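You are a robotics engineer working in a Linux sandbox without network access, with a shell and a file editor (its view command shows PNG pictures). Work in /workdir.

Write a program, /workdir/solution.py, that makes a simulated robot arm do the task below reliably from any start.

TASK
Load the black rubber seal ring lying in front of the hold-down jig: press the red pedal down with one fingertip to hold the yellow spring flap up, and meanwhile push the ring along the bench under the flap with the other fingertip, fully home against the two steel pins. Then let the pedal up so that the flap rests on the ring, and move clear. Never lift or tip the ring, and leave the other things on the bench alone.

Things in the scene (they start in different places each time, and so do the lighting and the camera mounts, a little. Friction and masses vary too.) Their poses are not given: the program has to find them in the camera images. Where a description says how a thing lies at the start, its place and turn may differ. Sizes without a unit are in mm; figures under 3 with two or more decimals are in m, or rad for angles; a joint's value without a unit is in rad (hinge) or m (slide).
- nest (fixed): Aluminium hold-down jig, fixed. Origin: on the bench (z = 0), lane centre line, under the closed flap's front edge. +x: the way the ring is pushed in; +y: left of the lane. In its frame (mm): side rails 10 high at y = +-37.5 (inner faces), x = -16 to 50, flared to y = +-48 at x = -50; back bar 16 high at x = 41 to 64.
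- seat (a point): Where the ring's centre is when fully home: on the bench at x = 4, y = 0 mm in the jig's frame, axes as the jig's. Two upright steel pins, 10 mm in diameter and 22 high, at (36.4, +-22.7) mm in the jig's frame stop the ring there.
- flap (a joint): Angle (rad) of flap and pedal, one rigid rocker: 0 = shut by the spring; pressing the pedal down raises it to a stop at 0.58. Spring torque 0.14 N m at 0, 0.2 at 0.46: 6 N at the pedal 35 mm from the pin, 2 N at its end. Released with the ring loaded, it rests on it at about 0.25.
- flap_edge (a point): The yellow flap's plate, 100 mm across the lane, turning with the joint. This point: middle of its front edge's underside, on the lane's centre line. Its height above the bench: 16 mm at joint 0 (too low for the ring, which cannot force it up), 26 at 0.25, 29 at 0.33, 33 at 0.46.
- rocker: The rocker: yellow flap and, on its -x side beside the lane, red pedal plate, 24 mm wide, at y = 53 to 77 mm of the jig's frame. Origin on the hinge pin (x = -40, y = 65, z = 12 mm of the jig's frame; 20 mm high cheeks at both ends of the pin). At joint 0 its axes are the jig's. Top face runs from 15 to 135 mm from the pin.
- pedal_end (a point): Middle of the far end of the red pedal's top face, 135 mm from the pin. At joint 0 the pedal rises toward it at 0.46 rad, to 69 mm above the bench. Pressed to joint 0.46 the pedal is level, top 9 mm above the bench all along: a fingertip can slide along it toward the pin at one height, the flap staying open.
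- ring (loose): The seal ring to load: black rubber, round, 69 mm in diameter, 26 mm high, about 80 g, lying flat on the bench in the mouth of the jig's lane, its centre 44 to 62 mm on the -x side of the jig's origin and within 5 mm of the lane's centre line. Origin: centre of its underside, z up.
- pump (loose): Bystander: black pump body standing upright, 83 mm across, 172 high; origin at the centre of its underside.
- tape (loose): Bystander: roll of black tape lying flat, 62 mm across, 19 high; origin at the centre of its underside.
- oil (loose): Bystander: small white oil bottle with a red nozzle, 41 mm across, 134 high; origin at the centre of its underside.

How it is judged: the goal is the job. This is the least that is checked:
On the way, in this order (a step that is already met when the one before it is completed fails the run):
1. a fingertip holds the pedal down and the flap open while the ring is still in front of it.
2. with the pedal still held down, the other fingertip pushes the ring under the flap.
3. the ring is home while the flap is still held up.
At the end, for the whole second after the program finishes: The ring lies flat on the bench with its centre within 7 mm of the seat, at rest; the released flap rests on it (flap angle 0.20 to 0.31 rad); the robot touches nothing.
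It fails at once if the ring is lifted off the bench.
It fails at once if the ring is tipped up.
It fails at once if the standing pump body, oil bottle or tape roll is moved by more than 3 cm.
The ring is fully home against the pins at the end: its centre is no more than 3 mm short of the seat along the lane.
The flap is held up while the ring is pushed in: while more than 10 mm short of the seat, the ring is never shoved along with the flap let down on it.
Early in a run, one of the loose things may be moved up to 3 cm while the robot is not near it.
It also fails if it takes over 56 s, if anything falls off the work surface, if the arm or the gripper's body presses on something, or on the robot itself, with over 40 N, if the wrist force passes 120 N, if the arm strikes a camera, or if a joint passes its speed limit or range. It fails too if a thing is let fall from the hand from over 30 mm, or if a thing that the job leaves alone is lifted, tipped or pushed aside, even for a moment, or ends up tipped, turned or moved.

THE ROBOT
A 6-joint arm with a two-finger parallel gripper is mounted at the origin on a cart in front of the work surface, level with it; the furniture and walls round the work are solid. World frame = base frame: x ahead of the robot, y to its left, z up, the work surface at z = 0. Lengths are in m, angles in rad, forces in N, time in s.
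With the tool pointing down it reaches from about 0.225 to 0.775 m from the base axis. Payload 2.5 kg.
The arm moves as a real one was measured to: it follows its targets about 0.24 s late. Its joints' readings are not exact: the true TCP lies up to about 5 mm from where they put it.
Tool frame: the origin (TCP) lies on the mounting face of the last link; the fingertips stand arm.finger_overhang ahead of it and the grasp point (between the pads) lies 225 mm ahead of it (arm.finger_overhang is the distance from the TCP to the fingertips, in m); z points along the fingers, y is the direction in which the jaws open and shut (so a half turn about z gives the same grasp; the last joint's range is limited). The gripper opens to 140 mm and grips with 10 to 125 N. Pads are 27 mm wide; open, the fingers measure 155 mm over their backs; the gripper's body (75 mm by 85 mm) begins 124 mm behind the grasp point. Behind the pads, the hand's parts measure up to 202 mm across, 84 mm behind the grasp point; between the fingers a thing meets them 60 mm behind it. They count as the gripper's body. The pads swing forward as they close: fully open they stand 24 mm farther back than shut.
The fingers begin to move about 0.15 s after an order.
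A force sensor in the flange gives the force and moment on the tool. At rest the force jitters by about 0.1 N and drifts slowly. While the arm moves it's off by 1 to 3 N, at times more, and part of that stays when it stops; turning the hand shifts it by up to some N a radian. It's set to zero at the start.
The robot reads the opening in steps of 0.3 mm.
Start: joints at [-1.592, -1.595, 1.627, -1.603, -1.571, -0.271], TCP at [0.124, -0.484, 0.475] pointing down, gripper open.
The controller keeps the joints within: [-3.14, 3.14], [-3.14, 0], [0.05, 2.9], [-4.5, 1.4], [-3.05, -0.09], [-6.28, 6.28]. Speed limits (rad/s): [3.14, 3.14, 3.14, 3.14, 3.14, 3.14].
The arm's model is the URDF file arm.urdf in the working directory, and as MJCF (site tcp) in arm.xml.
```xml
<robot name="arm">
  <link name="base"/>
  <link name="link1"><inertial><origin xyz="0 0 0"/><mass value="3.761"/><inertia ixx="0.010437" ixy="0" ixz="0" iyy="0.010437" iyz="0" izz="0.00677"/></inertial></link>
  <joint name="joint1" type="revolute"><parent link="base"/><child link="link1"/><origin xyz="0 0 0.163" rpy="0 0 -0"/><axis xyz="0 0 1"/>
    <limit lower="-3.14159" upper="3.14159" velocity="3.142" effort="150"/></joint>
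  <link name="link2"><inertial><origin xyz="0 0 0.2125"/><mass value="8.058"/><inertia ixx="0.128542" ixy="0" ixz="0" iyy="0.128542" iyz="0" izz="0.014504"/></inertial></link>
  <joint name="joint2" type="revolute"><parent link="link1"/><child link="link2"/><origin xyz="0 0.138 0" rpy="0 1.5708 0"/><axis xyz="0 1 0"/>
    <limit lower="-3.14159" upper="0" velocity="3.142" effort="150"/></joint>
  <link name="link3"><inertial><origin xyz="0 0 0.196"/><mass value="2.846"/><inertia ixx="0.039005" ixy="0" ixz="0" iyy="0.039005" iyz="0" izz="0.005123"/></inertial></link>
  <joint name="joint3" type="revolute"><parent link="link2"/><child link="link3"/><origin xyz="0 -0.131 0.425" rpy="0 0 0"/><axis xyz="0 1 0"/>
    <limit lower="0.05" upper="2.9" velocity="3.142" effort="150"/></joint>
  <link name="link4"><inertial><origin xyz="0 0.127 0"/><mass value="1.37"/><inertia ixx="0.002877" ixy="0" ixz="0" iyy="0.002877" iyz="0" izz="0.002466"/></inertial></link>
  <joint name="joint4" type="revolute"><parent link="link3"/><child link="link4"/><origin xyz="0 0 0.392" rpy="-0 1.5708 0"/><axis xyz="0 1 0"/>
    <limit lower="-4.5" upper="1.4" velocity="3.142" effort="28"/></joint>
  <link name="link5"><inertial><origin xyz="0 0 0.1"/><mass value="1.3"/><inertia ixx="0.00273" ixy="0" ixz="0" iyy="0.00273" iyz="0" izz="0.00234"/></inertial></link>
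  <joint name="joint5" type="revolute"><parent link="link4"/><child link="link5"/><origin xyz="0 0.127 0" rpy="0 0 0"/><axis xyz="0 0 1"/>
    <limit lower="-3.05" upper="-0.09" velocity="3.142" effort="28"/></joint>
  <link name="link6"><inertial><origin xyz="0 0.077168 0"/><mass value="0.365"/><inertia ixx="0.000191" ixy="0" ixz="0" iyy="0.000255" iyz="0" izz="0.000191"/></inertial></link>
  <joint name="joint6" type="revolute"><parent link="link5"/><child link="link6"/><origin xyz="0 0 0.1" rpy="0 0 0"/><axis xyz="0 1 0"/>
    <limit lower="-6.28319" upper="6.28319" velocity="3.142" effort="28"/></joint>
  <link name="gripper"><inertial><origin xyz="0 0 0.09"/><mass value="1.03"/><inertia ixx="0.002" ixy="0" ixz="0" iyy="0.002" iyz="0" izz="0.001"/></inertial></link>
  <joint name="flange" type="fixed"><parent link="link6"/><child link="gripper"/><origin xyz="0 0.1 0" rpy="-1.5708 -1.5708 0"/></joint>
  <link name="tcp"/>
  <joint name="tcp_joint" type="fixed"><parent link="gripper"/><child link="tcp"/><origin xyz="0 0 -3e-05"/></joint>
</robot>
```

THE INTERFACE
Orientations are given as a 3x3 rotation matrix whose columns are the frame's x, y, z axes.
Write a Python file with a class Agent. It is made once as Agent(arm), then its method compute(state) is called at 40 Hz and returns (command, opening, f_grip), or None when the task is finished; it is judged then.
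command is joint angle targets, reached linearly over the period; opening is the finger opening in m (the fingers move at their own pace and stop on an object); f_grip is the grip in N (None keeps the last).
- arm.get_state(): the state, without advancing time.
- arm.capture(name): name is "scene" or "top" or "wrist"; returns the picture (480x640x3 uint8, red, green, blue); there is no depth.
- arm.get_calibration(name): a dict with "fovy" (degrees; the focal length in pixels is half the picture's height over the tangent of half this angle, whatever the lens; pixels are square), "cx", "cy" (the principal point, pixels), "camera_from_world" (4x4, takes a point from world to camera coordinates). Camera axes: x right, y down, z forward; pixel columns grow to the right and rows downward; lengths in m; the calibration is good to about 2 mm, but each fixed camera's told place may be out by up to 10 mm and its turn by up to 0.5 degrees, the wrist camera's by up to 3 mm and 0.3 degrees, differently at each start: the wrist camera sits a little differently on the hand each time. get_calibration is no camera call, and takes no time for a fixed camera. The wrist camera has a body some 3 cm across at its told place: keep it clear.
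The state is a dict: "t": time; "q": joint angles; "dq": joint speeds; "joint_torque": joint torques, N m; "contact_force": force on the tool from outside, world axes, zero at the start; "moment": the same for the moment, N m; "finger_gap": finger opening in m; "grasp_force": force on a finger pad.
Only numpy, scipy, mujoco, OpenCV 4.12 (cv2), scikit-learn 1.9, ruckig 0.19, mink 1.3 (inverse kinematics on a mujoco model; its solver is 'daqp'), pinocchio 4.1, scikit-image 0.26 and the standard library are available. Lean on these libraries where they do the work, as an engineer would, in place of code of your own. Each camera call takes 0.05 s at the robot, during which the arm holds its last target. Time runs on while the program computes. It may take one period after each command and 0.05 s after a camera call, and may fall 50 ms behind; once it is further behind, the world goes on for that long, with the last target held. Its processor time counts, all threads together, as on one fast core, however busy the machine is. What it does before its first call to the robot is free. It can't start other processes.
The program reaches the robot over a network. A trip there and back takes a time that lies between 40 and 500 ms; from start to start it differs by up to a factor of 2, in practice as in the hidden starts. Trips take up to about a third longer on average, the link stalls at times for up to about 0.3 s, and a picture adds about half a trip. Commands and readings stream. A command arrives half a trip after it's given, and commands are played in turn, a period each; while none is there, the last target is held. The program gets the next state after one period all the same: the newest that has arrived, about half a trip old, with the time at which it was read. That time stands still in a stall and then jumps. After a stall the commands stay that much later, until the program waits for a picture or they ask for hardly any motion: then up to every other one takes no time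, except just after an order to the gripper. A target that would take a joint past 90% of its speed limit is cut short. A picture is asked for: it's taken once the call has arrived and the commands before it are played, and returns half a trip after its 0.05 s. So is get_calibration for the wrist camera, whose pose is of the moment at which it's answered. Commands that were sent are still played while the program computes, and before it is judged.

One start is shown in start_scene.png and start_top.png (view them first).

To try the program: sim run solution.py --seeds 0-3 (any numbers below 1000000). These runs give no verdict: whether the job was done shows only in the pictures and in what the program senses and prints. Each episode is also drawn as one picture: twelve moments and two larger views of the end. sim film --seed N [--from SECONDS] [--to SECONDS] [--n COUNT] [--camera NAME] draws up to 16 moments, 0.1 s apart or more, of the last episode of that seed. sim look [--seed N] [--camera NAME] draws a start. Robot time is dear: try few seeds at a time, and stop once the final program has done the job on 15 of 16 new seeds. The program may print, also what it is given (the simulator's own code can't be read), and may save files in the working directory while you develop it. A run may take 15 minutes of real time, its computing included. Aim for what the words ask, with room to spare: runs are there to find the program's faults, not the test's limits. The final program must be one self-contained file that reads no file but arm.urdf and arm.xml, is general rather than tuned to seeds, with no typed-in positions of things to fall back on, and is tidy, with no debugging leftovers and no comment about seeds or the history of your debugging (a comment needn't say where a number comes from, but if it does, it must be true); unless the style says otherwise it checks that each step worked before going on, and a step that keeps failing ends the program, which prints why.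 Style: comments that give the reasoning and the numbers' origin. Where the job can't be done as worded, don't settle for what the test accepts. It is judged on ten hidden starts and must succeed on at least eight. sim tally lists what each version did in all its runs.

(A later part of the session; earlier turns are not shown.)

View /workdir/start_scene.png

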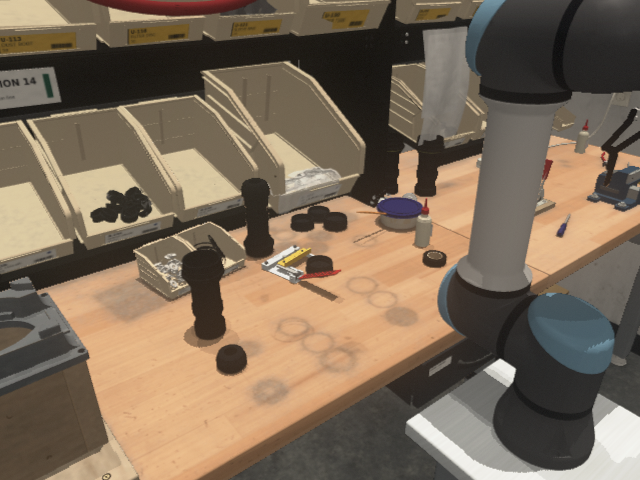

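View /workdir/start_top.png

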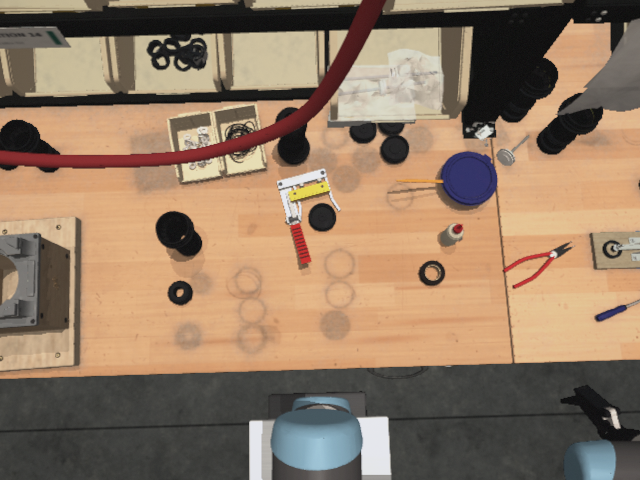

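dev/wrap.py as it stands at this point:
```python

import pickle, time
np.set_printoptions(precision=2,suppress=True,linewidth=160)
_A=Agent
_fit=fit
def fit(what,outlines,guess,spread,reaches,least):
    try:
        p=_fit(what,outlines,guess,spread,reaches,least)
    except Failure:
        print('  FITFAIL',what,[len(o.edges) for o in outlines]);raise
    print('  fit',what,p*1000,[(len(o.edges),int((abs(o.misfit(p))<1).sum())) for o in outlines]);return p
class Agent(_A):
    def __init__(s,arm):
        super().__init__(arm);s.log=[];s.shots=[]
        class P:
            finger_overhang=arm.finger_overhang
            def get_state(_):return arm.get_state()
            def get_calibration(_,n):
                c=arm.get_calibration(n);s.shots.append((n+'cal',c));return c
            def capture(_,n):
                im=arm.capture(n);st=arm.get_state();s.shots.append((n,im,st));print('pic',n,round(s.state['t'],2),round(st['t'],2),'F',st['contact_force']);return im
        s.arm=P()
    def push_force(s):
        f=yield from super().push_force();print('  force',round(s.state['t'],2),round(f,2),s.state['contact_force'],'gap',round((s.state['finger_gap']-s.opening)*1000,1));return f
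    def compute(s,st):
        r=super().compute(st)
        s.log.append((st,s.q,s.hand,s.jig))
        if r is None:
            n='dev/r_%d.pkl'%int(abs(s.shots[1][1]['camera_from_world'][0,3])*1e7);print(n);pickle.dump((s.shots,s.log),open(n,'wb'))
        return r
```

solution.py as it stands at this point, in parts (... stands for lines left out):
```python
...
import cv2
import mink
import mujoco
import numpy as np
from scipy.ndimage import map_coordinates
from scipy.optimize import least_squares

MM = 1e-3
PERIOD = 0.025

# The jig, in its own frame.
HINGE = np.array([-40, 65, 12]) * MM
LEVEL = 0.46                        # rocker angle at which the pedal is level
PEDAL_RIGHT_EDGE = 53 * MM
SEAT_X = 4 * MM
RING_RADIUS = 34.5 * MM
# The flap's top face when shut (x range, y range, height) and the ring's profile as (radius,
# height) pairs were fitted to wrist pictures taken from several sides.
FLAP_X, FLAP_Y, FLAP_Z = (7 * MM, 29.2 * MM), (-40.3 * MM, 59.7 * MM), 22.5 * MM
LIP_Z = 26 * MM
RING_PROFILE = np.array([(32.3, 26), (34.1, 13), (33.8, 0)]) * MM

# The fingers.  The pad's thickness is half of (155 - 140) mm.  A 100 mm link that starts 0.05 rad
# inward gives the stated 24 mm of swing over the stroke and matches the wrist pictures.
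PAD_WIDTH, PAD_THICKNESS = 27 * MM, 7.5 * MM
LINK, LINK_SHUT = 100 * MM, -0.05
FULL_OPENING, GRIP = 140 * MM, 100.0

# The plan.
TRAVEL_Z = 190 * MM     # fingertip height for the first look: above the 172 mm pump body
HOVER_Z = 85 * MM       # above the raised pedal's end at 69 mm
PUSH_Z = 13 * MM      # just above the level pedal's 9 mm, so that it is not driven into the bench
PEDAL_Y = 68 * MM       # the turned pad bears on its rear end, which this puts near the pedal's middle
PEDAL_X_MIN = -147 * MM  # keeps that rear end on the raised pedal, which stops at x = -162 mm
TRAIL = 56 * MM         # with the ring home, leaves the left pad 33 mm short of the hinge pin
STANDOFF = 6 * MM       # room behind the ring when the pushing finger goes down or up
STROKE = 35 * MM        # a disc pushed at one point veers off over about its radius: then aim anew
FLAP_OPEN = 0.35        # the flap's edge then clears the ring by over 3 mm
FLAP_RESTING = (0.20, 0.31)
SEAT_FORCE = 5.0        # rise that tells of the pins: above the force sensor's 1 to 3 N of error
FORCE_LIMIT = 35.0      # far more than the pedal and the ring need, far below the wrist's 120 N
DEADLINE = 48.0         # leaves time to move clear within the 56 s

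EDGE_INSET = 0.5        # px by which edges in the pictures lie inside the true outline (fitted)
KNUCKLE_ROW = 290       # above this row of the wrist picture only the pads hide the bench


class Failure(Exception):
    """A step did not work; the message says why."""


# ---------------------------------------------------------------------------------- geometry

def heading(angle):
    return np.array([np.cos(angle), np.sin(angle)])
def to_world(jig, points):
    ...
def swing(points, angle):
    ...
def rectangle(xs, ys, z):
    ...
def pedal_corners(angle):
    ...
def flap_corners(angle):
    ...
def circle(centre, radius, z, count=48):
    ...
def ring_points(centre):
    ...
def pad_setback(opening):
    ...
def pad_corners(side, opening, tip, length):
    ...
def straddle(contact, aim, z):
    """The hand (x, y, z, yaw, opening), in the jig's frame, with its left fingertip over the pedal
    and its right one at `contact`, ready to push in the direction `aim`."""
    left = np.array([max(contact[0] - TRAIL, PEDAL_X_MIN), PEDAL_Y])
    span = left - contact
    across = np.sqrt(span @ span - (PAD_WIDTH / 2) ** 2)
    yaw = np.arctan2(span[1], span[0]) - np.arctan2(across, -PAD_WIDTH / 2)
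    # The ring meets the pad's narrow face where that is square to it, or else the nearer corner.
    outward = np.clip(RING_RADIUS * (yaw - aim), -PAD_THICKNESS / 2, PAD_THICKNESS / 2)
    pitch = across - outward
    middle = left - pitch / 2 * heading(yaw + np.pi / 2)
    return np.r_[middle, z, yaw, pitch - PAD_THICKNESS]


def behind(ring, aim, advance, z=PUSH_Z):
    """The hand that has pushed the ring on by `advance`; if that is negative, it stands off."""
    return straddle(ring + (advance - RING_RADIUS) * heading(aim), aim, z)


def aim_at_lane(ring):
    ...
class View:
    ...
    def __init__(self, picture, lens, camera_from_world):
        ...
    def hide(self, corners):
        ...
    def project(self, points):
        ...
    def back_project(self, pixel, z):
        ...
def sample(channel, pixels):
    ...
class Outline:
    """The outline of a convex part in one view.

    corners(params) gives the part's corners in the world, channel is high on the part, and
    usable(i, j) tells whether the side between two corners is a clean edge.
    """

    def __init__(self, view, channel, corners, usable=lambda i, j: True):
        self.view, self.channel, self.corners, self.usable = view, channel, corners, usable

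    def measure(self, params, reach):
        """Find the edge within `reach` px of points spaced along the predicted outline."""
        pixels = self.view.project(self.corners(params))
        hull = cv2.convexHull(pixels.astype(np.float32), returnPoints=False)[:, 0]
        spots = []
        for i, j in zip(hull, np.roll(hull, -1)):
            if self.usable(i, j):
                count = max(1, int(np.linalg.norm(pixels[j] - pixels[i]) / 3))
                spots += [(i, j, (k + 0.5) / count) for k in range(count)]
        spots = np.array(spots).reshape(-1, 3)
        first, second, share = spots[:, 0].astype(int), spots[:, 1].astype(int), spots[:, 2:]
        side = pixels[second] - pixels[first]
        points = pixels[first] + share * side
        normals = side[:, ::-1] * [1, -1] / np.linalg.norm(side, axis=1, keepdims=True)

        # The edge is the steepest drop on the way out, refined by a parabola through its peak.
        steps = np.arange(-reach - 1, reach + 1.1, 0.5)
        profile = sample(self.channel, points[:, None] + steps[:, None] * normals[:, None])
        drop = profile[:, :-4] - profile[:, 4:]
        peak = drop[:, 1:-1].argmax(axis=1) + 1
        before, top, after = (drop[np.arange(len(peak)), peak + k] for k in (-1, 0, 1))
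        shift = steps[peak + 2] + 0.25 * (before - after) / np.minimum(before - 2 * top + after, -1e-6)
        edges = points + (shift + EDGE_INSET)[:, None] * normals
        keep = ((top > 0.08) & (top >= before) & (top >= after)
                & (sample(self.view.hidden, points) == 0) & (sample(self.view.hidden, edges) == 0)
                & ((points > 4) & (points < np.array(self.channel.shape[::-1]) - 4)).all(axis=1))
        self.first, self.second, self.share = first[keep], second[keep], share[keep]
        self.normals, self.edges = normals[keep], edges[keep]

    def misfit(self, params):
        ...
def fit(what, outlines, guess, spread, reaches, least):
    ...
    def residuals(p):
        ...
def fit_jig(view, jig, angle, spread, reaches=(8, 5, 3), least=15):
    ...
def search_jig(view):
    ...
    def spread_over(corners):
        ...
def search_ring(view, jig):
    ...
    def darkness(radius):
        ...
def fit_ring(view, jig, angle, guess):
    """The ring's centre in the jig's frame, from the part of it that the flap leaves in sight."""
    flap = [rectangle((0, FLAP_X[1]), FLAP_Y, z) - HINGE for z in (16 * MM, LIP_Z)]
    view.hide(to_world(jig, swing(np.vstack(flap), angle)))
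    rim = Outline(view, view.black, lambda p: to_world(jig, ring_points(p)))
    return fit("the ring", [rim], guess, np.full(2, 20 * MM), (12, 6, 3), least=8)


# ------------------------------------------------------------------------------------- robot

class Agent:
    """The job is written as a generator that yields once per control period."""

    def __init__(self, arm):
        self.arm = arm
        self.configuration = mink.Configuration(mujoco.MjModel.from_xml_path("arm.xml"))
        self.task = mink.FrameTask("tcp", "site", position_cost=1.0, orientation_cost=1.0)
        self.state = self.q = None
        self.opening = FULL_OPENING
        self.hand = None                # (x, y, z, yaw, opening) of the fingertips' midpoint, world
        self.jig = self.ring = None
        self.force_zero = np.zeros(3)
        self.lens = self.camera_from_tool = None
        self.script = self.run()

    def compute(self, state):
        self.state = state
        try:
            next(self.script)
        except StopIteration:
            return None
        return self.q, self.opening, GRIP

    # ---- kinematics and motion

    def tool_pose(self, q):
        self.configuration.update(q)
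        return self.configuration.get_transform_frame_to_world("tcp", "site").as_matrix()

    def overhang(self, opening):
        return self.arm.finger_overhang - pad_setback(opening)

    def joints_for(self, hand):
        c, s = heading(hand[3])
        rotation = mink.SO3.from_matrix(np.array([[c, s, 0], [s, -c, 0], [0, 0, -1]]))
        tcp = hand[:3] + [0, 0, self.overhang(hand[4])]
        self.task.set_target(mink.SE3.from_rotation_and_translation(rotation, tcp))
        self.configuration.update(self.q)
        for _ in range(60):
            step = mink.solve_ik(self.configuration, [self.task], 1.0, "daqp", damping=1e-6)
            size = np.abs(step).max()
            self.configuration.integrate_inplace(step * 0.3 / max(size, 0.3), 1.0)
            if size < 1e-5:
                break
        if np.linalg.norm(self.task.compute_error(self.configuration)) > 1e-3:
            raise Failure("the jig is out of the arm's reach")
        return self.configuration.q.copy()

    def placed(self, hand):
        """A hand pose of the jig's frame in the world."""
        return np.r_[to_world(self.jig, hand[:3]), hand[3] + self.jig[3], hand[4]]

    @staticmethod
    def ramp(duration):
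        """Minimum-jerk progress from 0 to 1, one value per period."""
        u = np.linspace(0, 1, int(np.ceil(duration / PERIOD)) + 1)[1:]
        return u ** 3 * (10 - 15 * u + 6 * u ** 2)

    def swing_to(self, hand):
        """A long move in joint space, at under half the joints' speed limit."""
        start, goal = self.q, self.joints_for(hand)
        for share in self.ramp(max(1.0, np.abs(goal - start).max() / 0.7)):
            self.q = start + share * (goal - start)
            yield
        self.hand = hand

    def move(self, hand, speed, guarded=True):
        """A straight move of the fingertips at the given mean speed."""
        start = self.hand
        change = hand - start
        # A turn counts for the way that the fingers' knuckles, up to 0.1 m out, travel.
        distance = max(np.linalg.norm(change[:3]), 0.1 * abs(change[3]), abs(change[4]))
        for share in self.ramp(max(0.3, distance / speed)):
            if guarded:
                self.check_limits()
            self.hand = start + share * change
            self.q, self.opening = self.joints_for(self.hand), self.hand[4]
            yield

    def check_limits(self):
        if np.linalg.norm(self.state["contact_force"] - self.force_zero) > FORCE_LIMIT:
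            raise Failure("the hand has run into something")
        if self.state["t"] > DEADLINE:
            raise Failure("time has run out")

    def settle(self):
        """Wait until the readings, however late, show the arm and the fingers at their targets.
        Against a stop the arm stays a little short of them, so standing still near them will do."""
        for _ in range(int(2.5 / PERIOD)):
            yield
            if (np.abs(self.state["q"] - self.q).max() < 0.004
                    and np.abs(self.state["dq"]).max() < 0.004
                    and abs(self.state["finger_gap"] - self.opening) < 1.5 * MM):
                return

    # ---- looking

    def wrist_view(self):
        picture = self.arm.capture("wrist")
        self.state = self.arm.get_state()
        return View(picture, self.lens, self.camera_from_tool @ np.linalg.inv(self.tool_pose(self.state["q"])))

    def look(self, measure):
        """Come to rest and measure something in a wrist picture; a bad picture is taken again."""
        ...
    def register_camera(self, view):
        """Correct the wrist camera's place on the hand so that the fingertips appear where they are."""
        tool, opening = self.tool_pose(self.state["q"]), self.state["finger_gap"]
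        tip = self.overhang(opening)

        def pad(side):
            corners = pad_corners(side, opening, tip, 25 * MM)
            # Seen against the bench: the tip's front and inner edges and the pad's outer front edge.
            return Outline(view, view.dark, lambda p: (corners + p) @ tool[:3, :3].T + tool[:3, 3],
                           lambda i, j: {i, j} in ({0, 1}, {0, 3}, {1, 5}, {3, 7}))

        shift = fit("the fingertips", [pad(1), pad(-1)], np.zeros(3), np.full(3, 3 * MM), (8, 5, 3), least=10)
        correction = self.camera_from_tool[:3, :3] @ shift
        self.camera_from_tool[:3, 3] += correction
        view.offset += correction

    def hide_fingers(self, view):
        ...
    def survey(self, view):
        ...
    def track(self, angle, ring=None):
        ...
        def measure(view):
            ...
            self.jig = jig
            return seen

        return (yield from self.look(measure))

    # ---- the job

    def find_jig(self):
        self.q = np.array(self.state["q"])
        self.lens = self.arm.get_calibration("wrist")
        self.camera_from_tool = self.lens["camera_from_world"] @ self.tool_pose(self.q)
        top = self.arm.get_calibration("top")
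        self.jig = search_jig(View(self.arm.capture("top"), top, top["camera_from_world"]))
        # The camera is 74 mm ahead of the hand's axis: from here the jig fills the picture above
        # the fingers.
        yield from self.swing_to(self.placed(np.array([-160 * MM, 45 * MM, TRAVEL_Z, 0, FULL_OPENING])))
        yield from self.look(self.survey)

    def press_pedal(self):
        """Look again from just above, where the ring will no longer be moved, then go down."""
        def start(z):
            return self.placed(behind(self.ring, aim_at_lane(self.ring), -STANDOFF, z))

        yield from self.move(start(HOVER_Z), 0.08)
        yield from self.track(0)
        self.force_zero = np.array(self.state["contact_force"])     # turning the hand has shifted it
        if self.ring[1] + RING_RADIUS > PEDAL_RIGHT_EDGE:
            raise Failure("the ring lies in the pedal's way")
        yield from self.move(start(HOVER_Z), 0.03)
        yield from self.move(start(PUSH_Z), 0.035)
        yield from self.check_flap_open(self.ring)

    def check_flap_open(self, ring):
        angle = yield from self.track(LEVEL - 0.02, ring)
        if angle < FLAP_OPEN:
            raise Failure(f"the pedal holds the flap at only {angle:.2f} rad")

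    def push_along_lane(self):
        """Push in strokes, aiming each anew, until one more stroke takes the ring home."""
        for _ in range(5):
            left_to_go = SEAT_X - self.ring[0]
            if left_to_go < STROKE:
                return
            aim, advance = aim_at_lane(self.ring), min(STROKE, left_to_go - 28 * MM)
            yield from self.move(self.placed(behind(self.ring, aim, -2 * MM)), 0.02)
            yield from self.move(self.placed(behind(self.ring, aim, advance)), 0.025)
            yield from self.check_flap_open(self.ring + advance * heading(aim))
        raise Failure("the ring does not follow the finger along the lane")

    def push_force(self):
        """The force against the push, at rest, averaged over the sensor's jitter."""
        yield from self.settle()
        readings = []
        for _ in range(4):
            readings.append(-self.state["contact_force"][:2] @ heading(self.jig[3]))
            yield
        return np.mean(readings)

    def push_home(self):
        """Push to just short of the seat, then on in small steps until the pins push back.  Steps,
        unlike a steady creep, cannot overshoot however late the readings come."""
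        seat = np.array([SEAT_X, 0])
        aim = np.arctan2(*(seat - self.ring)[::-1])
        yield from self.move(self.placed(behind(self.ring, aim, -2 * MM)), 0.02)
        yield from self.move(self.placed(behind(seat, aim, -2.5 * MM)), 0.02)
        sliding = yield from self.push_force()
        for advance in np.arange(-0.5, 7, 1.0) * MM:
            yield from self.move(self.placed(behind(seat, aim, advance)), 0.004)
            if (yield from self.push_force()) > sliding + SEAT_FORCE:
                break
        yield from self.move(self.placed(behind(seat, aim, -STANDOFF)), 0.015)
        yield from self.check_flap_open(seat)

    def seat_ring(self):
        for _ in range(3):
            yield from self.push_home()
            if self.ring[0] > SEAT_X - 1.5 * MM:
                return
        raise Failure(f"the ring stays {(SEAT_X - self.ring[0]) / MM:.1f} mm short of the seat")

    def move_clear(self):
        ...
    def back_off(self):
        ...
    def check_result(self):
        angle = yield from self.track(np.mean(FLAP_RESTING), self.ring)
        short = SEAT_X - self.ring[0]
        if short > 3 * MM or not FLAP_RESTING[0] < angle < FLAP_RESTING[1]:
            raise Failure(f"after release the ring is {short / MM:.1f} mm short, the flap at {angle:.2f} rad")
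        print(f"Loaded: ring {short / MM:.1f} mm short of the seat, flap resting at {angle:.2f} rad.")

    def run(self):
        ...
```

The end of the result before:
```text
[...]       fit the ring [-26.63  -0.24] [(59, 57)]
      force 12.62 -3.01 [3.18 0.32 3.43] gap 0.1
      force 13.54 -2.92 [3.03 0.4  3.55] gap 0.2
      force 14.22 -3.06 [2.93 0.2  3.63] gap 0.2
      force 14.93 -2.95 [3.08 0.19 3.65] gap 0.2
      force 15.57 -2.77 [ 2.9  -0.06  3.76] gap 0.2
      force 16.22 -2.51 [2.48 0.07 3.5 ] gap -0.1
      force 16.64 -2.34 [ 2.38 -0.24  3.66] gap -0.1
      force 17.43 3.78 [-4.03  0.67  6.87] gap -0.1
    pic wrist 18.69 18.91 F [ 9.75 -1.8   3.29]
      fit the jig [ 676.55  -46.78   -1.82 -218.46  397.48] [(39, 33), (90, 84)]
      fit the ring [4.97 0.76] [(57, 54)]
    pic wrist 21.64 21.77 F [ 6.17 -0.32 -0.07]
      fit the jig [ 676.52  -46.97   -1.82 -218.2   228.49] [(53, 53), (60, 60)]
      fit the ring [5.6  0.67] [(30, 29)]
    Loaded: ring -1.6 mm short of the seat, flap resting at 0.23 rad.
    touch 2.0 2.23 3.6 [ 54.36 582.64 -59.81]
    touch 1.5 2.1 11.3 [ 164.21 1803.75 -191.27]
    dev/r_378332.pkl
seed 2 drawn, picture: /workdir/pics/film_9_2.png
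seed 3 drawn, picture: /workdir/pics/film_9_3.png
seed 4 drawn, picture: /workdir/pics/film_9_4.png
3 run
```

```bash
cd /workdir; cat > dev/b3.py <<'E'
import sys;sys.path.insert(0,'.')
import solution as S
from solution import *
import pickle,glob
from scipy.spatial.transform import Rotation as Rot
np.set_printoptions(precision=2,suppress=True,linewidth=160)
class Arm: finger_overhang=.2439
# collect the edge measurements of every view by replaying the program's perception
runs=[]
for f in sorted(glob.glob('dev/r_*.pkl')):
    sh,L=pickle.load(open(f,'rb'));a=Agent(Arm());lens=sh[0][1];M0=lens['camera_from_world']@a.tool_pose(L[0][0]['q']);a.camera_from_tool=M0.copy()
    W=[s for s in sh if s[0]=='wrist'];views=[];F=S.fit
    for k,(n,im,st) in enumerate(W):
        rec=[]
        def fit2(what,o,*r,**kw):
            p=F(what,o,*r,**kw);rec.append((what,o,p));return p
        S.fit=fit2;a.state=st;T=a.tool_pose(st['q']);v=View(im,lens,a.camera_from_tool@np.linalg.inv(T))
        if k==0:a.survey(v);ang=0
        else:
            a.hide_fingers(v);g=0 if k==1 else .25 if k==5 else .44
            a.jig,ang=fit_jig(v,a.jig,g,(0.002, 0.002, 1e-5, 0.002, 0.2 if g else 1e-4),least=8)
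            a.ring=fit_ring(v,a.jig,ang,a.ring if k<3 else np.array([-.027 if k==3 else .004,0]))
        views.append(dict(T=T,v=v,gap=st['finger_gap'],o=[o for r in rec for o in r[1]],ang=ang,ring=a.ring*1000,jig=a.jig*1000));S.fit=F
    runs.append((M0,views))
D0=dict(fx1=29.2,fy0=-40.3,fy1=59.7,fz=22.5,ip=0,iy=0,ir=0,iF=0,Rt=32.3,R=34.1,Rb=33.8,tip=0,fw=13.5,pe=135,pn=15,k1=0,df=0)
free=[k for k in D0 if k not in sys.argv[1].split(',')];nf=len(free)
x0=[D0[k] for k in free];idx=[]
for M0,V in runs:
    r=len(x0);x0+=list(V[0]['jig'][[0,1,3]])+[0]*7;vi=[]
    for v in V: vi.append(len(x0));x0+=[0,0,0,0,v['ang']*1000,*v['ring']]
    idx.append((r,vi))
x0=np.array(x0,float)
def parts(x,ri):
    D=dict(D0);D.update(zip(free,x));out=[];M0,V=runs[ri];r,vi=idx[ri];C=x[r+3:r+9]
    E=np.eye(4);E[:3,:3]=Rot.from_rotvec(C[3:]*1e-3).as_matrix();E[:3,3]=C[:3]*1e-3
    pri=[C[:3]/2,C[3:]/3,[x[r+9]/.2]]
    for k,(v,i) in enumerate(zip(V,vi)):
        jig=(np.array([x[r],x[r+1],.46+x[r+9],x[r+2]])+x[i:i+4])*1e-3;ang=x[i+4]*1e-3 if k>1 else 0;ring=x[i+5:i+7]*1e-3
        pri+=[x[i:i+4]/[.4,.4,.15,1],[(x[i+4]-v['ang']*1000)/200]]
        if k in(1,2):pri.append((x[i+5:i+7]-x[vi[0]+5:vi[0]+7])/.05)
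        A=E@M0@np.linalg.inv(v['T'])
        def mis(o,X,ins):
            Y=X@A[:3,:3].T+A[:3,3];u=Y[:,:2]/Y[:,2:];px=u*(1+D['k1']*1e-2*(u**2).sum(1,keepdims=True))*v['v'].focal*(1+D['df']*1e-3)+v['v'].centre
            return (((1-o.share)*px[o.first]+o.share*px[o.second]-o.edges)*o.normals).sum(1)-ins
        O=v['o']
        if k==0:
            for o,sd in zip(O[:2],(1,-1)):
                X=pad_corners(sd,v['gap'],.2439-pad_setback(v['gap'])+D['tip']*1e-3,.025);X[:,0]*=D['fw']/13.5
                out.append(('F',mis(o,X@v['T'][:3,:3].T+v['T'][:3,3],D['iF'])))
            O=O[2:]
        out.append(('p',mis(O[0],to_world(jig,swing(rectangle((-D['pe']*MM,-D['pn']*MM),(-.012,.012),-.003),ang-LEVEL)),D['ip'])))
        out.append(('y',mis(O[1],to_world(jig,swing(rectangle((.007,D['fx1']*MM),(D['fy0']*MM,D['fy1']*MM),D['fz']*MM)-HINGE,ang)),D['iy'])))
        out.append(('r',mis(O[2],to_world(jig,np.vstack([circle(ring,D[n]*MM,z*MM) for n,z in(('Rt',26),('R',13),('Rb',0))])),D['ir'])))
    return out,np.concatenate(pri)
def Fun(x):
    o=[(x[:nf]-x0[:nf])/10]
    for ri in range(len(runs)):
        a,b=parts(x,ri);o+=[e for _,e in a]+[b*.6]
    return np.concatenate(o)
x=least_squares(Fun,x0,loss='soft_l1',f_scale=.5,max_nfev=10).x
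print(dict(zip(free,np.round(x[:nf],2).tolist())))
for ri,(r,vi) in enumerate(idx):
    print(x[r:r+10],'ang',x[np.array(vi[2:])+4],'ringx',x[np.array(vi)+5],{c:round(float(np.median(abs(np.concatenate([e for n,e in parts(x,ri)[0] if n==c])))),2) for c in 'Fpyr'})
E
export OMP_NUM_THREADS=1;  python3 dev/b3.py ir,pe,pn,k1,df,tip >o1 & python3 dev/b3.py ir,pe,pn,tip > o2 & python3 dev/b3.py ir,k1,df >o3; wait; cat o1 o2 o3
```

```text
{'fx1': 28.64, 'fy0': -39.82, 'fy1': 59.98, 'fz': 21.34, 'ip': 0.07, 'iy': 0.17, 'iF': 0.19, 'Rt': 31.71, 'R': 33.82, 'Rb': 34.04, 'fw': 13.15}
[591.72  70.64 299.29  -0.69   1.1    0.37  -0.26  -0.22  -0.07  -0.14] ang [456.44 454.51 446.04 236.08] ringx [-55.74 -55.68 -56.43 -26.82   4.67   5.55] {'F': 1.34, 'p': 0.25, 'y': 0.39, 'r': 0.37}
[ 633.22  -40.62 -220.8     0.75    1.34    0.8    -0.36    0.21   -0.16   -0.43] ang [444.14 436.42 414.24 243.98] ringx [-50.08 -50.09 -50.88 -26.56   5.59   6.27] {'F': 0.56, 'p': 0.38, 'y': 0.3, 'r': 0.34}
[ 677.19  -45.56 -219.39    0.6     0.11    1.02   -0.06    0.09   -0.08   -0.81] ang [425.73 421.3  397.47 228.46] ringx [-50.15 -50.13 -50.59 -26.5    4.93   5.56] {'F': 0.99, 'p': 0.35, 'y': 0.34, 'r': 0.37}
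[647.97 -34.74  78.05   0.65   0.35   0.09  -0.26   0.09  -0.13  -0.1 ] ang [461.65 471.02 463.23 236.87] ringx [-59.61 -59.66 -60.84 -29.62   3.63   5.11] {'F': 0.59, 'p': 0.25, 'y': 0.31, 'r': 0.47}
{'fx1': 28.85, 'fy0': -39.86, 'fy1': 59.96, 'fz': 21.53, 'ip': 0.05, 'iy': 0.14, 'iF': 0.21, 'Rt': 31.75, 'R': 33.82, 'Rb': 34.02, 'fw': 13.16, 'k1': -0.9, 'df': -0.43}
[591.7   70.64 299.29  -0.72   1.1    0.32  -0.25  -0.22  -0.07  -0.11] ang [456.44 454.51 446.04 236.08] ringx [-55.72 -55.67 -56.46 -26.79   4.72   5.56] {'F': 1.26, 'p': 0.26, 'y': 0.41, 'r': 0.36}
[ 633.21  -40.67 -220.79    0.74    1.35    0.72   -0.34    0.22   -0.16   -0.37] ang [444.14 436.42 414.24 243.99] ringx [-50.08 -50.09 -50.93 -26.53   5.63   6.28] {'F': 0.48, 'p': 0.36, 'y': 0.32, 'r': 0.36}
[ 677.21  -45.58 -219.38    0.57    0.09    0.95   -0.05    0.09   -0.08   -0.75] ang [425.73 421.29 397.47 228.46] ringx [-50.14 -50.13 -50.59 -26.5    4.95   5.56] {'F': 0.95, 'p': 0.36, 'y': 0.46, 'r': 0.36}
[648.   -34.73  78.06   0.64   0.33  -0.05  -0.26   0.09  -0.13   0.03] ang [461.65 471.02 463.23 236.87] ringx [-59.62 -59.66 -60.99 -29.62   3.63   5.11] {'F': 0.58, 'p': 0.25, 'y': 0.33, 'r': 0.48}
{'fx1': 28.6, 'fy0': -39.83, 'fy1': 59.98, 'fz': 21.36, 'ip': 0.03, 'iy': 0.17, 'iF': 0.19, 'Rt': 31.72, 'R': 33.83, 'Rb': 34.04, 'tip': -0.0, 'fw': 13.15, 'pe': 134.91, 'pn': 15.23}
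[591.74  70.65 299.29  -0.69   1.09   0.37  -0.26  -0.21  -0.06  -0.15] ang [456.44 454.51 446.04 236.08] ringx [-55.75 -55.68 -56.44 -26.83   4.65   5.54] {'F': 1.36, 'p': 0.26, 'y': 0.39, 'r': 0.36}
[ 633.25  -40.63 -220.81    0.77    1.32    0.81   -0.36    0.21   -0.15   -0.44] ang [444.14 436.42 414.24 243.98] ringx [-50.09 -50.09 -50.89 -26.57   5.57   6.26] {'F': 0.54, 'p': 0.39, 'y': 0.31, 'r': 0.33}
[ 677.21  -45.56 -219.4     0.61    0.09    1.04   -0.06    0.09   -0.07   -0.83] ang [425.73 421.3  397.47 228.46] ringx [-50.16 -50.14 -50.6  -26.5    4.91   5.55] {'F': 0.98, 'p': 0.33, 'y': 0.33, 'r': 0.38}
[647.99 -34.74  78.05   0.66   0.33   0.1   -0.26   0.09  -0.12  -0.11] ang [461.65 471.02 463.23 236.87] ringx [-59.62 -59.67 -60.86 -29.62   3.62   5.1 ] {'F': 0.56, 'p': 0.25, 'y': 0.31, 'r': 0.46}
```

```bash
cd /workdir; python3 - <<'E'
s=open('dev/b3.py').read()
s=s.replace("x=least_squares(Fun,x0,loss='soft_l1',f_scale=.5,max_nfev=10).x","""x=x0.copy()
for it in range(3):
    r0=Fun(x);J=np.array([(Fun(x+1e-3*e)-r0)/1e-3 for e in np.eye(len(x))]).T;dx=0*x
    for k in range(15):
        w=1/(1+((r0+J@dx)/(3 if k<2 and it==0 else .7))**2)**.5;dx=-np.linalg.lstsq(J*w[:,None],r0*w,rcond=None)[0]
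    x=x+dx""")
open('dev/b3.py','w').write(s)
E
export OMP_NUM_THREADS=1;  python3 dev/b3.py ir,pe,pn,k1,df,tip >o1 & python3 dev/b3.py ir,pe,pn,tip > o2 & python3 dev/b3.py ir,k1,df >o3;python3 dev/b3.py ir >o4; wait; cat o1 o2 o3 o4
```

```text
{'fx1': 29.11, 'fy0': -40.22, 'fy1': 59.98, 'fz': 20.44, 'ip': -0.02, 'iy': 0.08, 'iF': 0.79, 'Rt': 32.22, 'R': 33.75, 'Rb': 33.61, 'fw': 13.44}
[592.47  69.29 294.34  -2.84   0.14   1.08  -4.49   4.31  -3.74   0.08] ang [472.12 469.69 459.05 248.47] ringx [-56.12 -55.79 -56.11 -26.31   5.05   5.74] {'F': 0.1, 'p': 0.18, 'y': 0.19, 'r': 0.24}
[ 633.02  -40.3  -219.69   -0.56    1.72    1.81   -0.31    7.01    1.99    0.01] ang [442.01 431.14 410.66 242.93] ringx [-50.29 -50.24 -50.31 -25.59   6.32   6.52] {'F': 0.11, 'p': 0.15, 'y': 0.17, 'r': 0.25}
[ 676.17  -46.67 -224.07   -0.58   -1.2     3.27    0.32    3.78   -2.81   -0.04] ang [444.05 430.71 409.15 242.76] ringx [-50.74 -50.41 -50.74 -26.32   5.18   5.49] {'F': 0.15, 'p': 0.15, 'y': 0.14, 'r': 0.18}
[647.76 -35.38  76.62   0.1   -0.66   0.01  -3.74   0.77  -1.03  -0.16] ang [459.28 465.74 451.19 246.22] ringx [-59.81 -59.79 -59.83 -28.32   4.64   5.44] {'F': 0.1, 'p': 0.16, 'y': 0.18, 'r': 0.27}
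{'fx1': 29.11, 'fy0': -40.29, 'fy1': 60.06, 'fz': 20.25, 'ip': -0.01, 'iy': 0.16, 'iF': 0.76, 'Rt': 32.21, 'R': 33.75, 'Rb': 33.61, 'fw': 13.42, 'k1': 0.38, 'df': 1.91}
[592.38  69.28 294.39  -2.78   0.43   1.52  -3.08   4.15  -3.61   0.09] ang [471.88 469.3  459.37 247.9 ] ringx [-56.11 -55.76 -56.1  -26.31   5.03   5.71] {'F': 0.1, 'p': 0.18, 'y': 0.19, 'r': 0.23}
[ 633.07  -40.23 -219.6    -0.38    1.63    2.34   -0.83    6.29    2.16    0.02] ang [443.3  432.93 413.01 243.73] ringx [-50.28 -50.25 -50.3  -25.62   6.28   6.49] {'F': 0.11, 'p': 0.15, 'y': 0.17, 'r': 0.25}
[ 676.19  -46.67 -224.29   -0.55   -1.29    3.77   -0.18    3.73   -2.77   -0.03] ang [442.52 431.68 410.48 242.73] ringx [-50.63 -50.58 -50.64 -26.32   5.17   5.48] {'F': 0.15, 'p': 0.15, 'y': 0.15, 'r': 0.18}
[647.81 -35.35  76.57   0.23  -0.83   0.53  -4.61   0.29  -0.94  -0.14] ang [460.51 467.33 453.43 246.7 ] ringx [-59.78 -59.77 -59.8  -28.32   4.62   5.42] {'F': 0.12, 'p': 0.16, 'y': 0.17, 'r': 0.27}
{'fx1': 29.13, 'fy0': -40.54, 'fy1': 60.04, 'fz': 20.63, 'ip': -0.04, 'iy': 0.2, 'iF': 0.77, 'Rt': 32.3, 'R': 33.83, 'Rb': 33.69, 'tip': -0.6, 'fw': 13.43, 'pe': 135.63, 'pn': 15.23}
[592.51  69.36 294.5   -2.84   0.26   1.59  -3.25   4.31  -3.71   0.08] ang [469.84 467.03 456.8  246.1 ] ringx [-56.38 -55.94 -56.37 -26.48   4.94   5.63] {'F': 0.1, 'p': 0.18, 'y': 0.19, 'r': 0.24}
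[ 633.27  -40.27 -219.43   -0.41    1.37    2.43   -1.43    6.39    2.08    0.01] ang [440.97 431.4  411.01 242.14] ringx [-50.5  -50.45 -50.51 -25.81   6.2    6.42] {'F': 0.11, 'p': 0.15, 'y': 0.17, 'r': 0.25}
[ 676.42  -46.65 -223.83   -0.45   -1.53    3.88   -0.68    3.23   -2.75   -0.03] ang [442.81 431.23 409.22 241.87] ringx [-50.95 -50.61 -50.95 -26.55   5.06   5.39] {'F': 0.14, 'p': 0.15, 'y': 0.14, 'r': 0.18}
[647.93 -35.29  76.74   0.16  -1.01   0.59  -4.86   0.5   -1.    -0.11] ang [458.22 464.86 450.51 244.52] ringx [-60.05 -60.03 -60.07 -28.48   4.55   5.35] {'F': 0.12, 'p': 0.16, 'y': 0.18, 'r': 0.27}
{'fx1': 29.16, 'fy0': -40.72, 'fy1': 59.92, 'fz': 20.65, 'ip': -0.09, 'iy': 0.08, 'iF': 0.8, 'Rt': 32.38, 'R': 33.92, 'Rb': 33.8, 'tip': -1.06, 'fw': 13.45, 'pe': 135.92, 'pn': 15.29, 'k1': 0.16, 'df': -4.03}
[592.43  69.42 294.53  -2.83   0.11   1.28  -3.53   4.3   -3.71   0.09] ang [469.43 466.61 456.44 244.71] ringx [-56.38 -56.01 -56.37 -26.45   5.03   5.74] {'F': 0.11, 'p': 0.17, 'y': 0.19, 'r': 0.23}
[ 633.27  -40.22 -219.46   -0.45    1.28    2.1    -1.4     6.57    2.05    0.01] ang [440.65 430.51 410.62 241.11] ringx [-50.51 -50.47 -50.52 -25.76   6.28   6.52] {'F': 0.11, 'p': 0.15, 'y': 0.17, 'r': 0.25}
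[ 676.39  -46.62 -224.09   -0.59   -1.63    3.54   -0.69    3.85   -2.85   -0.04] ang [439.85 429.55 408.04 240.17] ringx [-50.85 -50.8  -50.87 -26.47   5.16   5.5 ] {'F': 0.15, 'p': 0.15, 'y': 0.14, 'r': 0.18}
[647.93 -35.21  76.76   0.17  -1.15   0.3   -5.1    0.45  -1.01  -0.12] ang [458.25 464.69 450.62 243.85] ringx [-60.07 -60.05 -60.08 -28.46   4.62   5.45] {'F': 0.12, 'p': 0.16, 'y': 0.17, 'r': 0.27}
```

```bash
cd /workdir; python3 - <<'E'
s=open('solution.py').read()
def rep(a,b):
    global s
    assert s.count(a)==1,a
    s=s.replace(a,b)
def between(a,b,new):
    global s
    i=s.index(a);j=s.index(b,i);s=s[:i]+new+s[j:]
rep("PERIOD = 0.025\n","PERIOD = 0.025\nARM_LAG = 0.24\n")
between("# The flap's top face when shut","# The fingers.",'''# The shut flap's top face behind its front lip, the lip's height and the ring's profile as
# (radius, height) pairs were fitted to wrist pictures taken from several sides.
FLAP_X, FLAP_Y, FLAP_Z = (7 * MM, 29.1 * MM), (-40.2 * MM, 60 * MM), 20.4 * MM
LIP_Z = 26 * MM
RING_PROFILE = np.array([(32.2, 26), (33.8, 13), (33.6, 0)]) * MM
PUSH_RADIUS = 32.3 * MM     # measured by pushing: the pad meets the ring's narrower upper part

''')
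between("TRAVEL_Z =","class Failure",'''TRAVEL_Z = 190 * MM         # fingertip height for the first look: above the 172 mm pump body
HOVER_Z = 85 * MM           # above the raised pedal's end at 69 mm
PUSH_Z = 12 * MM            # midway between the pedal bottoming (8) and the flap sagging to FLAP_OPEN (16)
PEDAL_Y = 68 * MM           # the turned pad bears on its rear end, which this puts mid-pedal
PEDAL_X_MIN = -147 * MM     # keeps that rear end on the raised pedal, which stops at x = -162 mm
TRAIL = 56 * MM             # with the ring home, leaves the left pad about 30 mm short of the hinge pin
STANDOFF = 8 * MM           # room behind the ring when the pushing finger goes down or up
STROKE = 35 * MM            # a disc pushed at one point veers off over about its radius: then aim anew
FLAP_OPEN = 0.35            # the flap's edge then clears the ring by over 3 mm
FLAP_RESTING = (0.20, 0.31)
SEAT_FORCE = 5.0            # N of rise that tell of the pins: above the force sensor's 1 to 3 N of error
FORCE_LIMIT = 35.0          # N: far more than pedal and ring need, far below the wrist's 120 N
DEADLINE = 48.0             # s: leaves time to move clear within the 56 s

# Pixels by which blur puts an edge inside the true outline, fitted together with the shapes above.
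EDGE_INSET, PAD_INSET = 0.5, 1.3
KNUCKLE_ROW = 290           # above this row of the wrist picture only the pads hide the bench


''')
rep("def behind(ring, aim, advance, z=PUSH_Z):","def behind(ring, aim, advance, z):")
rep("(advance - RING_RADIUS) * heading","(advance - PUSH_RADIUS) * heading")
rep("np.clip(RING_RADIUS * (yaw","np.clip(PUSH_RADIUS * (yaw")
rep("usable=lambda i, j: True):","usable=lambda i, j: True, inset=EDGE_INSET):")
rep('''self.corners, self.usable = view, channel, corners, usable
''','''self.corners = view, channel, corners
        self.usable, self.inset = usable, inset
''')
rep("(shift + EDGE_INSET)","(shift + self.inset)")
rep("{1, 5}, {3, 7}))","{1, 5}, {3, 7}), PAD_INSET)")
rep("(8, 5, 3), least=10)","(8, 5, 3), least=18)")
rep("# Seen against the bench: the tip's front and inner edges and the pad's outer front edge.","# These edges stand free against the bench: the tip's front and inner ones, and two up the pad.")
rep('''        self.force_zero = np.zeros(3)
''','''        self.push_z = PUSH_Z
        self.force_zero = np.zeros(3)
        self.trip = None                # s for a round trip over the network
''')
between("    def settle(self):","    # ---- looking",'''    def settle(self):
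        """Wait until the readings, however late, show the arm and the fingers at their targets.
        Under load the arm stays a little short of them, so standing still near them will do."""
        # Any sooner, a reading could date from before a small move had even begun.
        for _ in range(int((1.5 * self.trip + ARM_LAG) / PERIOD)):
            yield
        for _ in range(int(1.5 / PERIOD)):
            if (np.abs(self.state["q"] - self.q).max() < 0.004
                    and np.abs(self.state["dq"]).max() < 0.004
                    and abs(self.state["finger_gap"] - self.opening) < 1.5 * MM):
                return
            yield

''')
between("    def find_jig(self):","    def push_along_lane",'''    def find_jig(self):
        self.q, began = np.array(self.state["q"]), self.state["t"]
        self.lens = self.arm.get_calibration("wrist")
        self.camera_from_tool = self.lens["camera_from_world"] @ self.tool_pose(self.q)
        top, picture = self.arm.get_calibration("top"), self.arm.capture("top")
        # The two calls took two and a half trips, and the newest state is half a trip old.
        self.trip = min((self.arm.get_state()["t"] - began) / 2, 0.6)
        self.jig = search_jig(View(picture, top, top["camera_from_world"]))
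        # The camera is 74 mm ahead of the hand's axis: from here the jig lies in the picture above
        # the fingers.  Something black behind a fingertip would spoil the view: then step aside.
        for y in np.array([45, -5, 95]) * MM:
            yield from self.swing_to(self.placed(np.array([-160 * MM, y, TRAVEL_Z, 0, FULL_OPENING])))
            try:
                return (yield from self.look(self.survey))
            except Failure as failure:
                last_failure = failure
        raise last_failure

    def push_to(self, ring, aim, advance, speed):
        yield from self.move(self.placed(behind(ring, aim, advance, self.push_z)), speed)

    def press_pedal(self):
        """Look again from just above, in case the ring has been moved meanwhile, then go down."""
        def start(z):
            return self.placed(behind(self.ring, aim_at_lane(self.ring), -STANDOFF, z))

        yield from self.move(start(HOVER_Z), 0.08)
        yield from self.track(0)
        self.force_zero = np.array(self.state["contact_force"])     # turning the hand has shifted it
        if self.ring[1] + RING_RADIUS > PEDAL_RIGHT_EDGE:
            raise Failure("the ring lies in the pedal's way")
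        yield from self.move(start(HOVER_Z), 0.03)
        yield from self.move(start(self.push_z), 0.035)
        yield from self.check_flap_open(self.ring)

    def check_flap_open(self, ring):
        """See that the flap is up and where the ring has got to; press lower if the flap sags."""
        for attempt in range(3):
            if attempt:
                self.push_z -= 1.5 * MM
                yield from self.move(self.hand - [0, 0, 1.5 * MM, 0, 0], 0.005)
            angle = yield from self.track(LEVEL - 0.03, ring)
            if angle > FLAP_OPEN:
                return
        raise Failure(f"the pedal holds the flap at only {angle:.2f} rad")

''')
rep('''            yield from self.move(self.placed(behind(self.ring, aim, -2 * MM)), 0.02)
            yield from self.move(self.placed(behind(self.ring, aim, advance)), 0.025)
''','''            yield from self.push_to(self.ring, aim, -3 * MM, 0.02)
            yield from self.push_to(self.ring, aim, advance, 0.025)
''')
between("        yield from self.move(self.placed(behind(self.ring, aim, -2 * MM)), 0.02)\n        yield from self.move(self.placed(behind(seat","        yield from self.check_flap_open(seat)",'''        yield from self.push_to(self.ring, aim, -3 * MM, 0.02)
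        yield from self.push_to(seat, aim, -2 * MM, 0.02)
        sliding = yield from self.push_force()
        for advance in np.arange(7) * MM:
            yield from self.push_to(seat, aim, advance, 0.004)
            if (yield from self.push_force()) > sliding + SEAT_FORCE:
                break
        yield from self.push_to(seat, aim, -STANDOFF, 0.015)
''')
rep("SEAT_X - 1.5 * MM:","SEAT_X - 1 * MM:")
rep('''print(f"Loaded: ring {short / MM:.1f} mm short of the seat, flap''','''print(f"Loaded: ring {-short / MM:+.1f} mm from the seat along the lane, flap''')
open('solution.py','w').write(s)
w=open('dev/wrap.py').read()
w=w.replace("print('  fit',what,p*1000,[(len(o.edges),int((abs(o.misfit(p))<1).sum())) for o in outlines])","print(what[4:8],p*1000,[(len(o.edges),int((abs(o.misfit(p))<1).sum())) for o in outlines],end=' ' if 'ring' not in what else '\\n')")
w=w.replace(";print('pic',n,round(s.state['t'],2),round(st['t'],2),'F',st['contact_force'])","")
w=w.replace("print('  force',round(s.state['t'],2),round(f,2),s.state['contact_force'],'gap',round((s.state['finger_gap']-s.opening)*1000,1))","print('F%.1f'%(f+s.force_zero[:2]@heading(s.jig[3])),end=' ')")
w=w.replace("            n='dev/r_","""            c=s.shots[1][1];v=View(s.shots[2][1],c,c['camera_from_world']);j=search_jig(v);print('trip %.2f top ring'%s.trip,search_ring(v,j)*1000,end=' ')
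            n='dev/r_""")
open('dev/wrap.py','w').write(w)
E
mkdir -p dev/old; mv dev/r_*.pkl dev/old; cat solution.py dev/wrap.py dev/touch.py > dev/w.py; sim run dev/w.py --seeds 5-9
```

```text
seed 5: ran (35.0 s, 0.06 s of it while the program computed)
  peaks (forces smoothed over 0.04 s; joint_speed as a share of its limit): {'wrist_N': 13.32, 'joint_speed': 0.4}
  printed:
    fing [2.19 1.13 2.32] [(31, 31), (34, 34)] jig [ 662.27    5.75   -0.07 -102.47   -0.  ] [(92, 92), (51, 51)] ring [-60.52  -0.77] [(52, 52)]
    jig [ 661.46    5.19   -0.07 -103.86    0.  ] [(97, 97), (65, 65)] ring [-60.31  -0.55] [(52, 52)]
    jig [ 661.27    5.43   -0.07 -103.29  443.32] [(102, 102), (96, 96)] ring [-60.72  -0.51] [(100, 100)]
    jig [ 661.4     4.86   -0.07 -102.67  435.18] [(65, 58), (95, 95)] ring [-25.92   0.24] [(55, 52)]
    F3.2 F3.0 F3.3 F3.6 F6.0 F10.4 jig [ 661.35    4.37   -0.07 -102.39  409.81] [(40, 33), (90, 87)] ring [5.68 0.55] [(58, 45)]
    jig [ 661.64    4.06   -0.07 -102.35  250.67] [(53, 53), (60, 60)] ring [6.05 0.5 ] [(31, 29)]
    Loaded: ring +2.1 mm from the seat along the lane, flap resting at 0.25 rad.
    touch 0.0 0.4 8.5 [  34.34 1244.69 -116.73]
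    trip 0.10 top ring [-58.   0.] dev/r_223826.pkl
seed 6: ran (35.18 s, 0.05 s of it while the program computed)
  peaks (forces smoothed over 0.04 s; joint_speed as a share of its limit): {'wrist_N': 14.15, 'joint_speed': 0.38}
  printed:
    fing [-0.43  1.27 -1.21] [(31, 31), (35, 35)] jig [645.5  -37.06  -0.53 -45.05  -0.  ] [(94, 94), (51, 51)] ring [-44.01   1.38] [(52, 52)]
    jig [644.74 -38.06  -0.53 -47.66   0.  ] [(89, 89), (64, 64)] ring [-43.5    1.78] [(52, 52)]
    jig [644.98 -37.87  -0.53 -46.59 443.66] [(92, 90), (102, 102)] ring [-43.74   1.72] [(100, 98)]
    jig [645.13 -38.4   -0.53 -46.44 435.69] [(62, 55), (96, 96)] ring [-24.71   0.69] [(57, 51)]
    F3.2 F3.1 F3.1 F3.0 F3.8 F6.9 F10.7 jig [645.1  -38.95  -0.53 -46.13 413.91] [(39, 33), (92, 86)] ring [5.99 0.1 ] [(60, 49)]
    jig [645.1  -39.22  -0.53 -46.21 246.83] [(52, 52), (61, 61)] ring [6.4  0.11] [(31, 26)]
    Loaded: ring +2.4 mm from the seat along the lane, flap resting at 0.25 rad.
    touch 0.5 0.88 8.2 [ 139.87 1146.08 -111.76]
    trip 0.09 top ring [-42.   2.] dev/r_384238.pkl
seed 7: ran (35.65 s, 0.05 s of it while the program computed)
  peaks (forces smoothed over 0.04 s; joint_speed as a share of its limit): {'wrist_N': 16.15, 'joint_speed': 0.38}
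  printed:
    fing [-0.55 -0.29  0.38] [(31, 30), (35, 35)] jig [ 597.02   97.82   -0.16 -133.59   -0.  ] [(94, 94), (51, 51)] ring [-56.16   3.79] [(50, 50)]
    jig [ 596.64   96.91   -0.16 -135.64   -0.  ] [(96, 96), (64, 64)] ring [-55.94   4.22] [(52, 52)]
    jig [ 596.67   97.27   -0.16 -134.07  440.67] [(99, 99), (102, 102)] ring [-56.21   4.27] [(100, 100)]
    jig [ 596.82   96.35   -0.16 -133.77  434.6 ] [(62, 55), (95, 94)] ring [-25.66  -0.14] [(57, 54)]
    F3.1 F3.3 F3.2 F4.9 F7.8 F12.0 jig [ 596.48   95.95   -0.16 -133.18  408.09] [(38, 32), (90, 81)] ring [ 4.93 -1.49] [(57, 53)]
    jig [ 596.64   95.54   -0.16 -133.39  248.12] [(52, 52), (61, 61)] ring [ 5.28 -1.58] [(31, 26)]
    Loaded: ring +1.3 mm from the seat along the lane, flap resting at 0.25 rad.
    touch 0.5 0.6 0.9 [-18.77 219.88 -10.41]
    touch 0.0 0.44 10.9 [-222.44 1724.22 -176.79]
    trip 0.09 top ring [-54.   6.] dev/r_120643.pkl
seed 8: ran (34.73 s, 0.05 s of it while the program computed)
  peaks (forces smoothed over 0.04 s; joint_speed as a share of its limit): {'wrist_N': 16.67, 'joint_speed': 0.39}
  printed:
    fing [-0.82 -0.56  0.68] [(31, 31), (35, 35)] jig [614.62  24.12  -0.38 198.34  -0.  ] [(92, 92), (51, 51)] ring [-45.98  -1.19] [(52, 52)]
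    jig [614.28  23.68  -0.38 196.33   0.  ] [(92, 92), (64, 64)] ring [-45.72  -0.82] [(52, 52)]
    jig [614.38  24.43  -0.38 199.04 450.38] [(94, 87), (102, 102)] ring [-46.33  -0.88] [(100, 100)]
    jig [614.7   23.95  -0.38 199.08 442.09] [(62, 55), (96, 96)] ring [-24.77  -0.73] [(55, 55)]
    F3.6 F3.6 F3.6 F3.9 F5.0 F9.2 jig [614.83  23.52  -0.38 199.49 421.47] [(39, 32), (91, 84)] ring [ 5.52 -0.71] [(60, 51)]
    jig [614.99  22.89  -0.38 199.   254.98] [(52, 52), (61, 61)] ring [ 6.14 -1.04] [(31, 28)]
    Loaded: ring +2.1 mm from the seat along the lane, flap resting at 0.25 rad.
    touch 0.5 0.78 5.5 [ 71.39 755.15 -56.44]
    touch 0.0 0.64 14.5 [ 199.61 1992.18 -154.4 ]
    trip 0.09 top ring [-44.   0.] dev/r_448091.pkl
seed 9: ran (36.81 s, 0.07 s of it while the program computed)
  peaks (forces smoothed over 0.04 s; joint_speed as a share of its limit): {'wrist_N': 12.54, 'joint_speed': 0.4}
  printed:
    fing [0.07 1.69 0.73] [(31, 31), (35, 35)] jig [629.21   2.67   1.31 195.52  -0.  ] [(94, 94), (51, 51)] ring [-49.07   4.29] [(50, 50)]
    jig [628.29   2.54   1.31 193.38   0.  ] [(94, 94), (63, 63)] ring [-48.49   4.8 ] [(52, 51)]
    jig [627.74   2.84   1.31 195.08 423.03] [(96, 93), (100, 100)] ring [-48.23   4.9 ] [(100, 96)]
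    jig [628.05   2.26   1.31 195.07 408.34] [(62, 59), (94, 94)] ring [-24.62   1.36] [(58, 52)]
    F2.7 F3.1 F2.8 F2.8 F5.2 F9.3 jig [628.06   1.76   1.31 195.24 378.62] [(38, 36), (89, 88)] ring [ 5.26 -0.02] [(59, 52)]
    jig [628.98   1.56   1.31 195.42 252.69] [(53, 53), (61, 61)] ring [ 5.07 -0.16] [(31, 29)]
    Loaded: ring +1.1 mm from the seat along the lane, flap resting at 0.25 rad.
    touch -1.0 -0.86 2.0 [ 35.49 256.58 -23.45]
    touch -1.5 -1.0 10.2 [ 196.56 1426.47 -114.47]
    trip 0.11 top ring [-48.   6.] dev/r_189883.pkl
seed 5 drawn, picture: /workdir/pics/film_14_5.png
seed 6 drawn, picture: /workdir/pics/film_14_6.png
seed 7 drawn, picture: /workdir/pics/film_14_7.png
seed 8 drawn, picture: /workdir/pics/film_14_8.png
seed 9 drawn, picture: /workdir/pics/film_14_9.png
5 run
```

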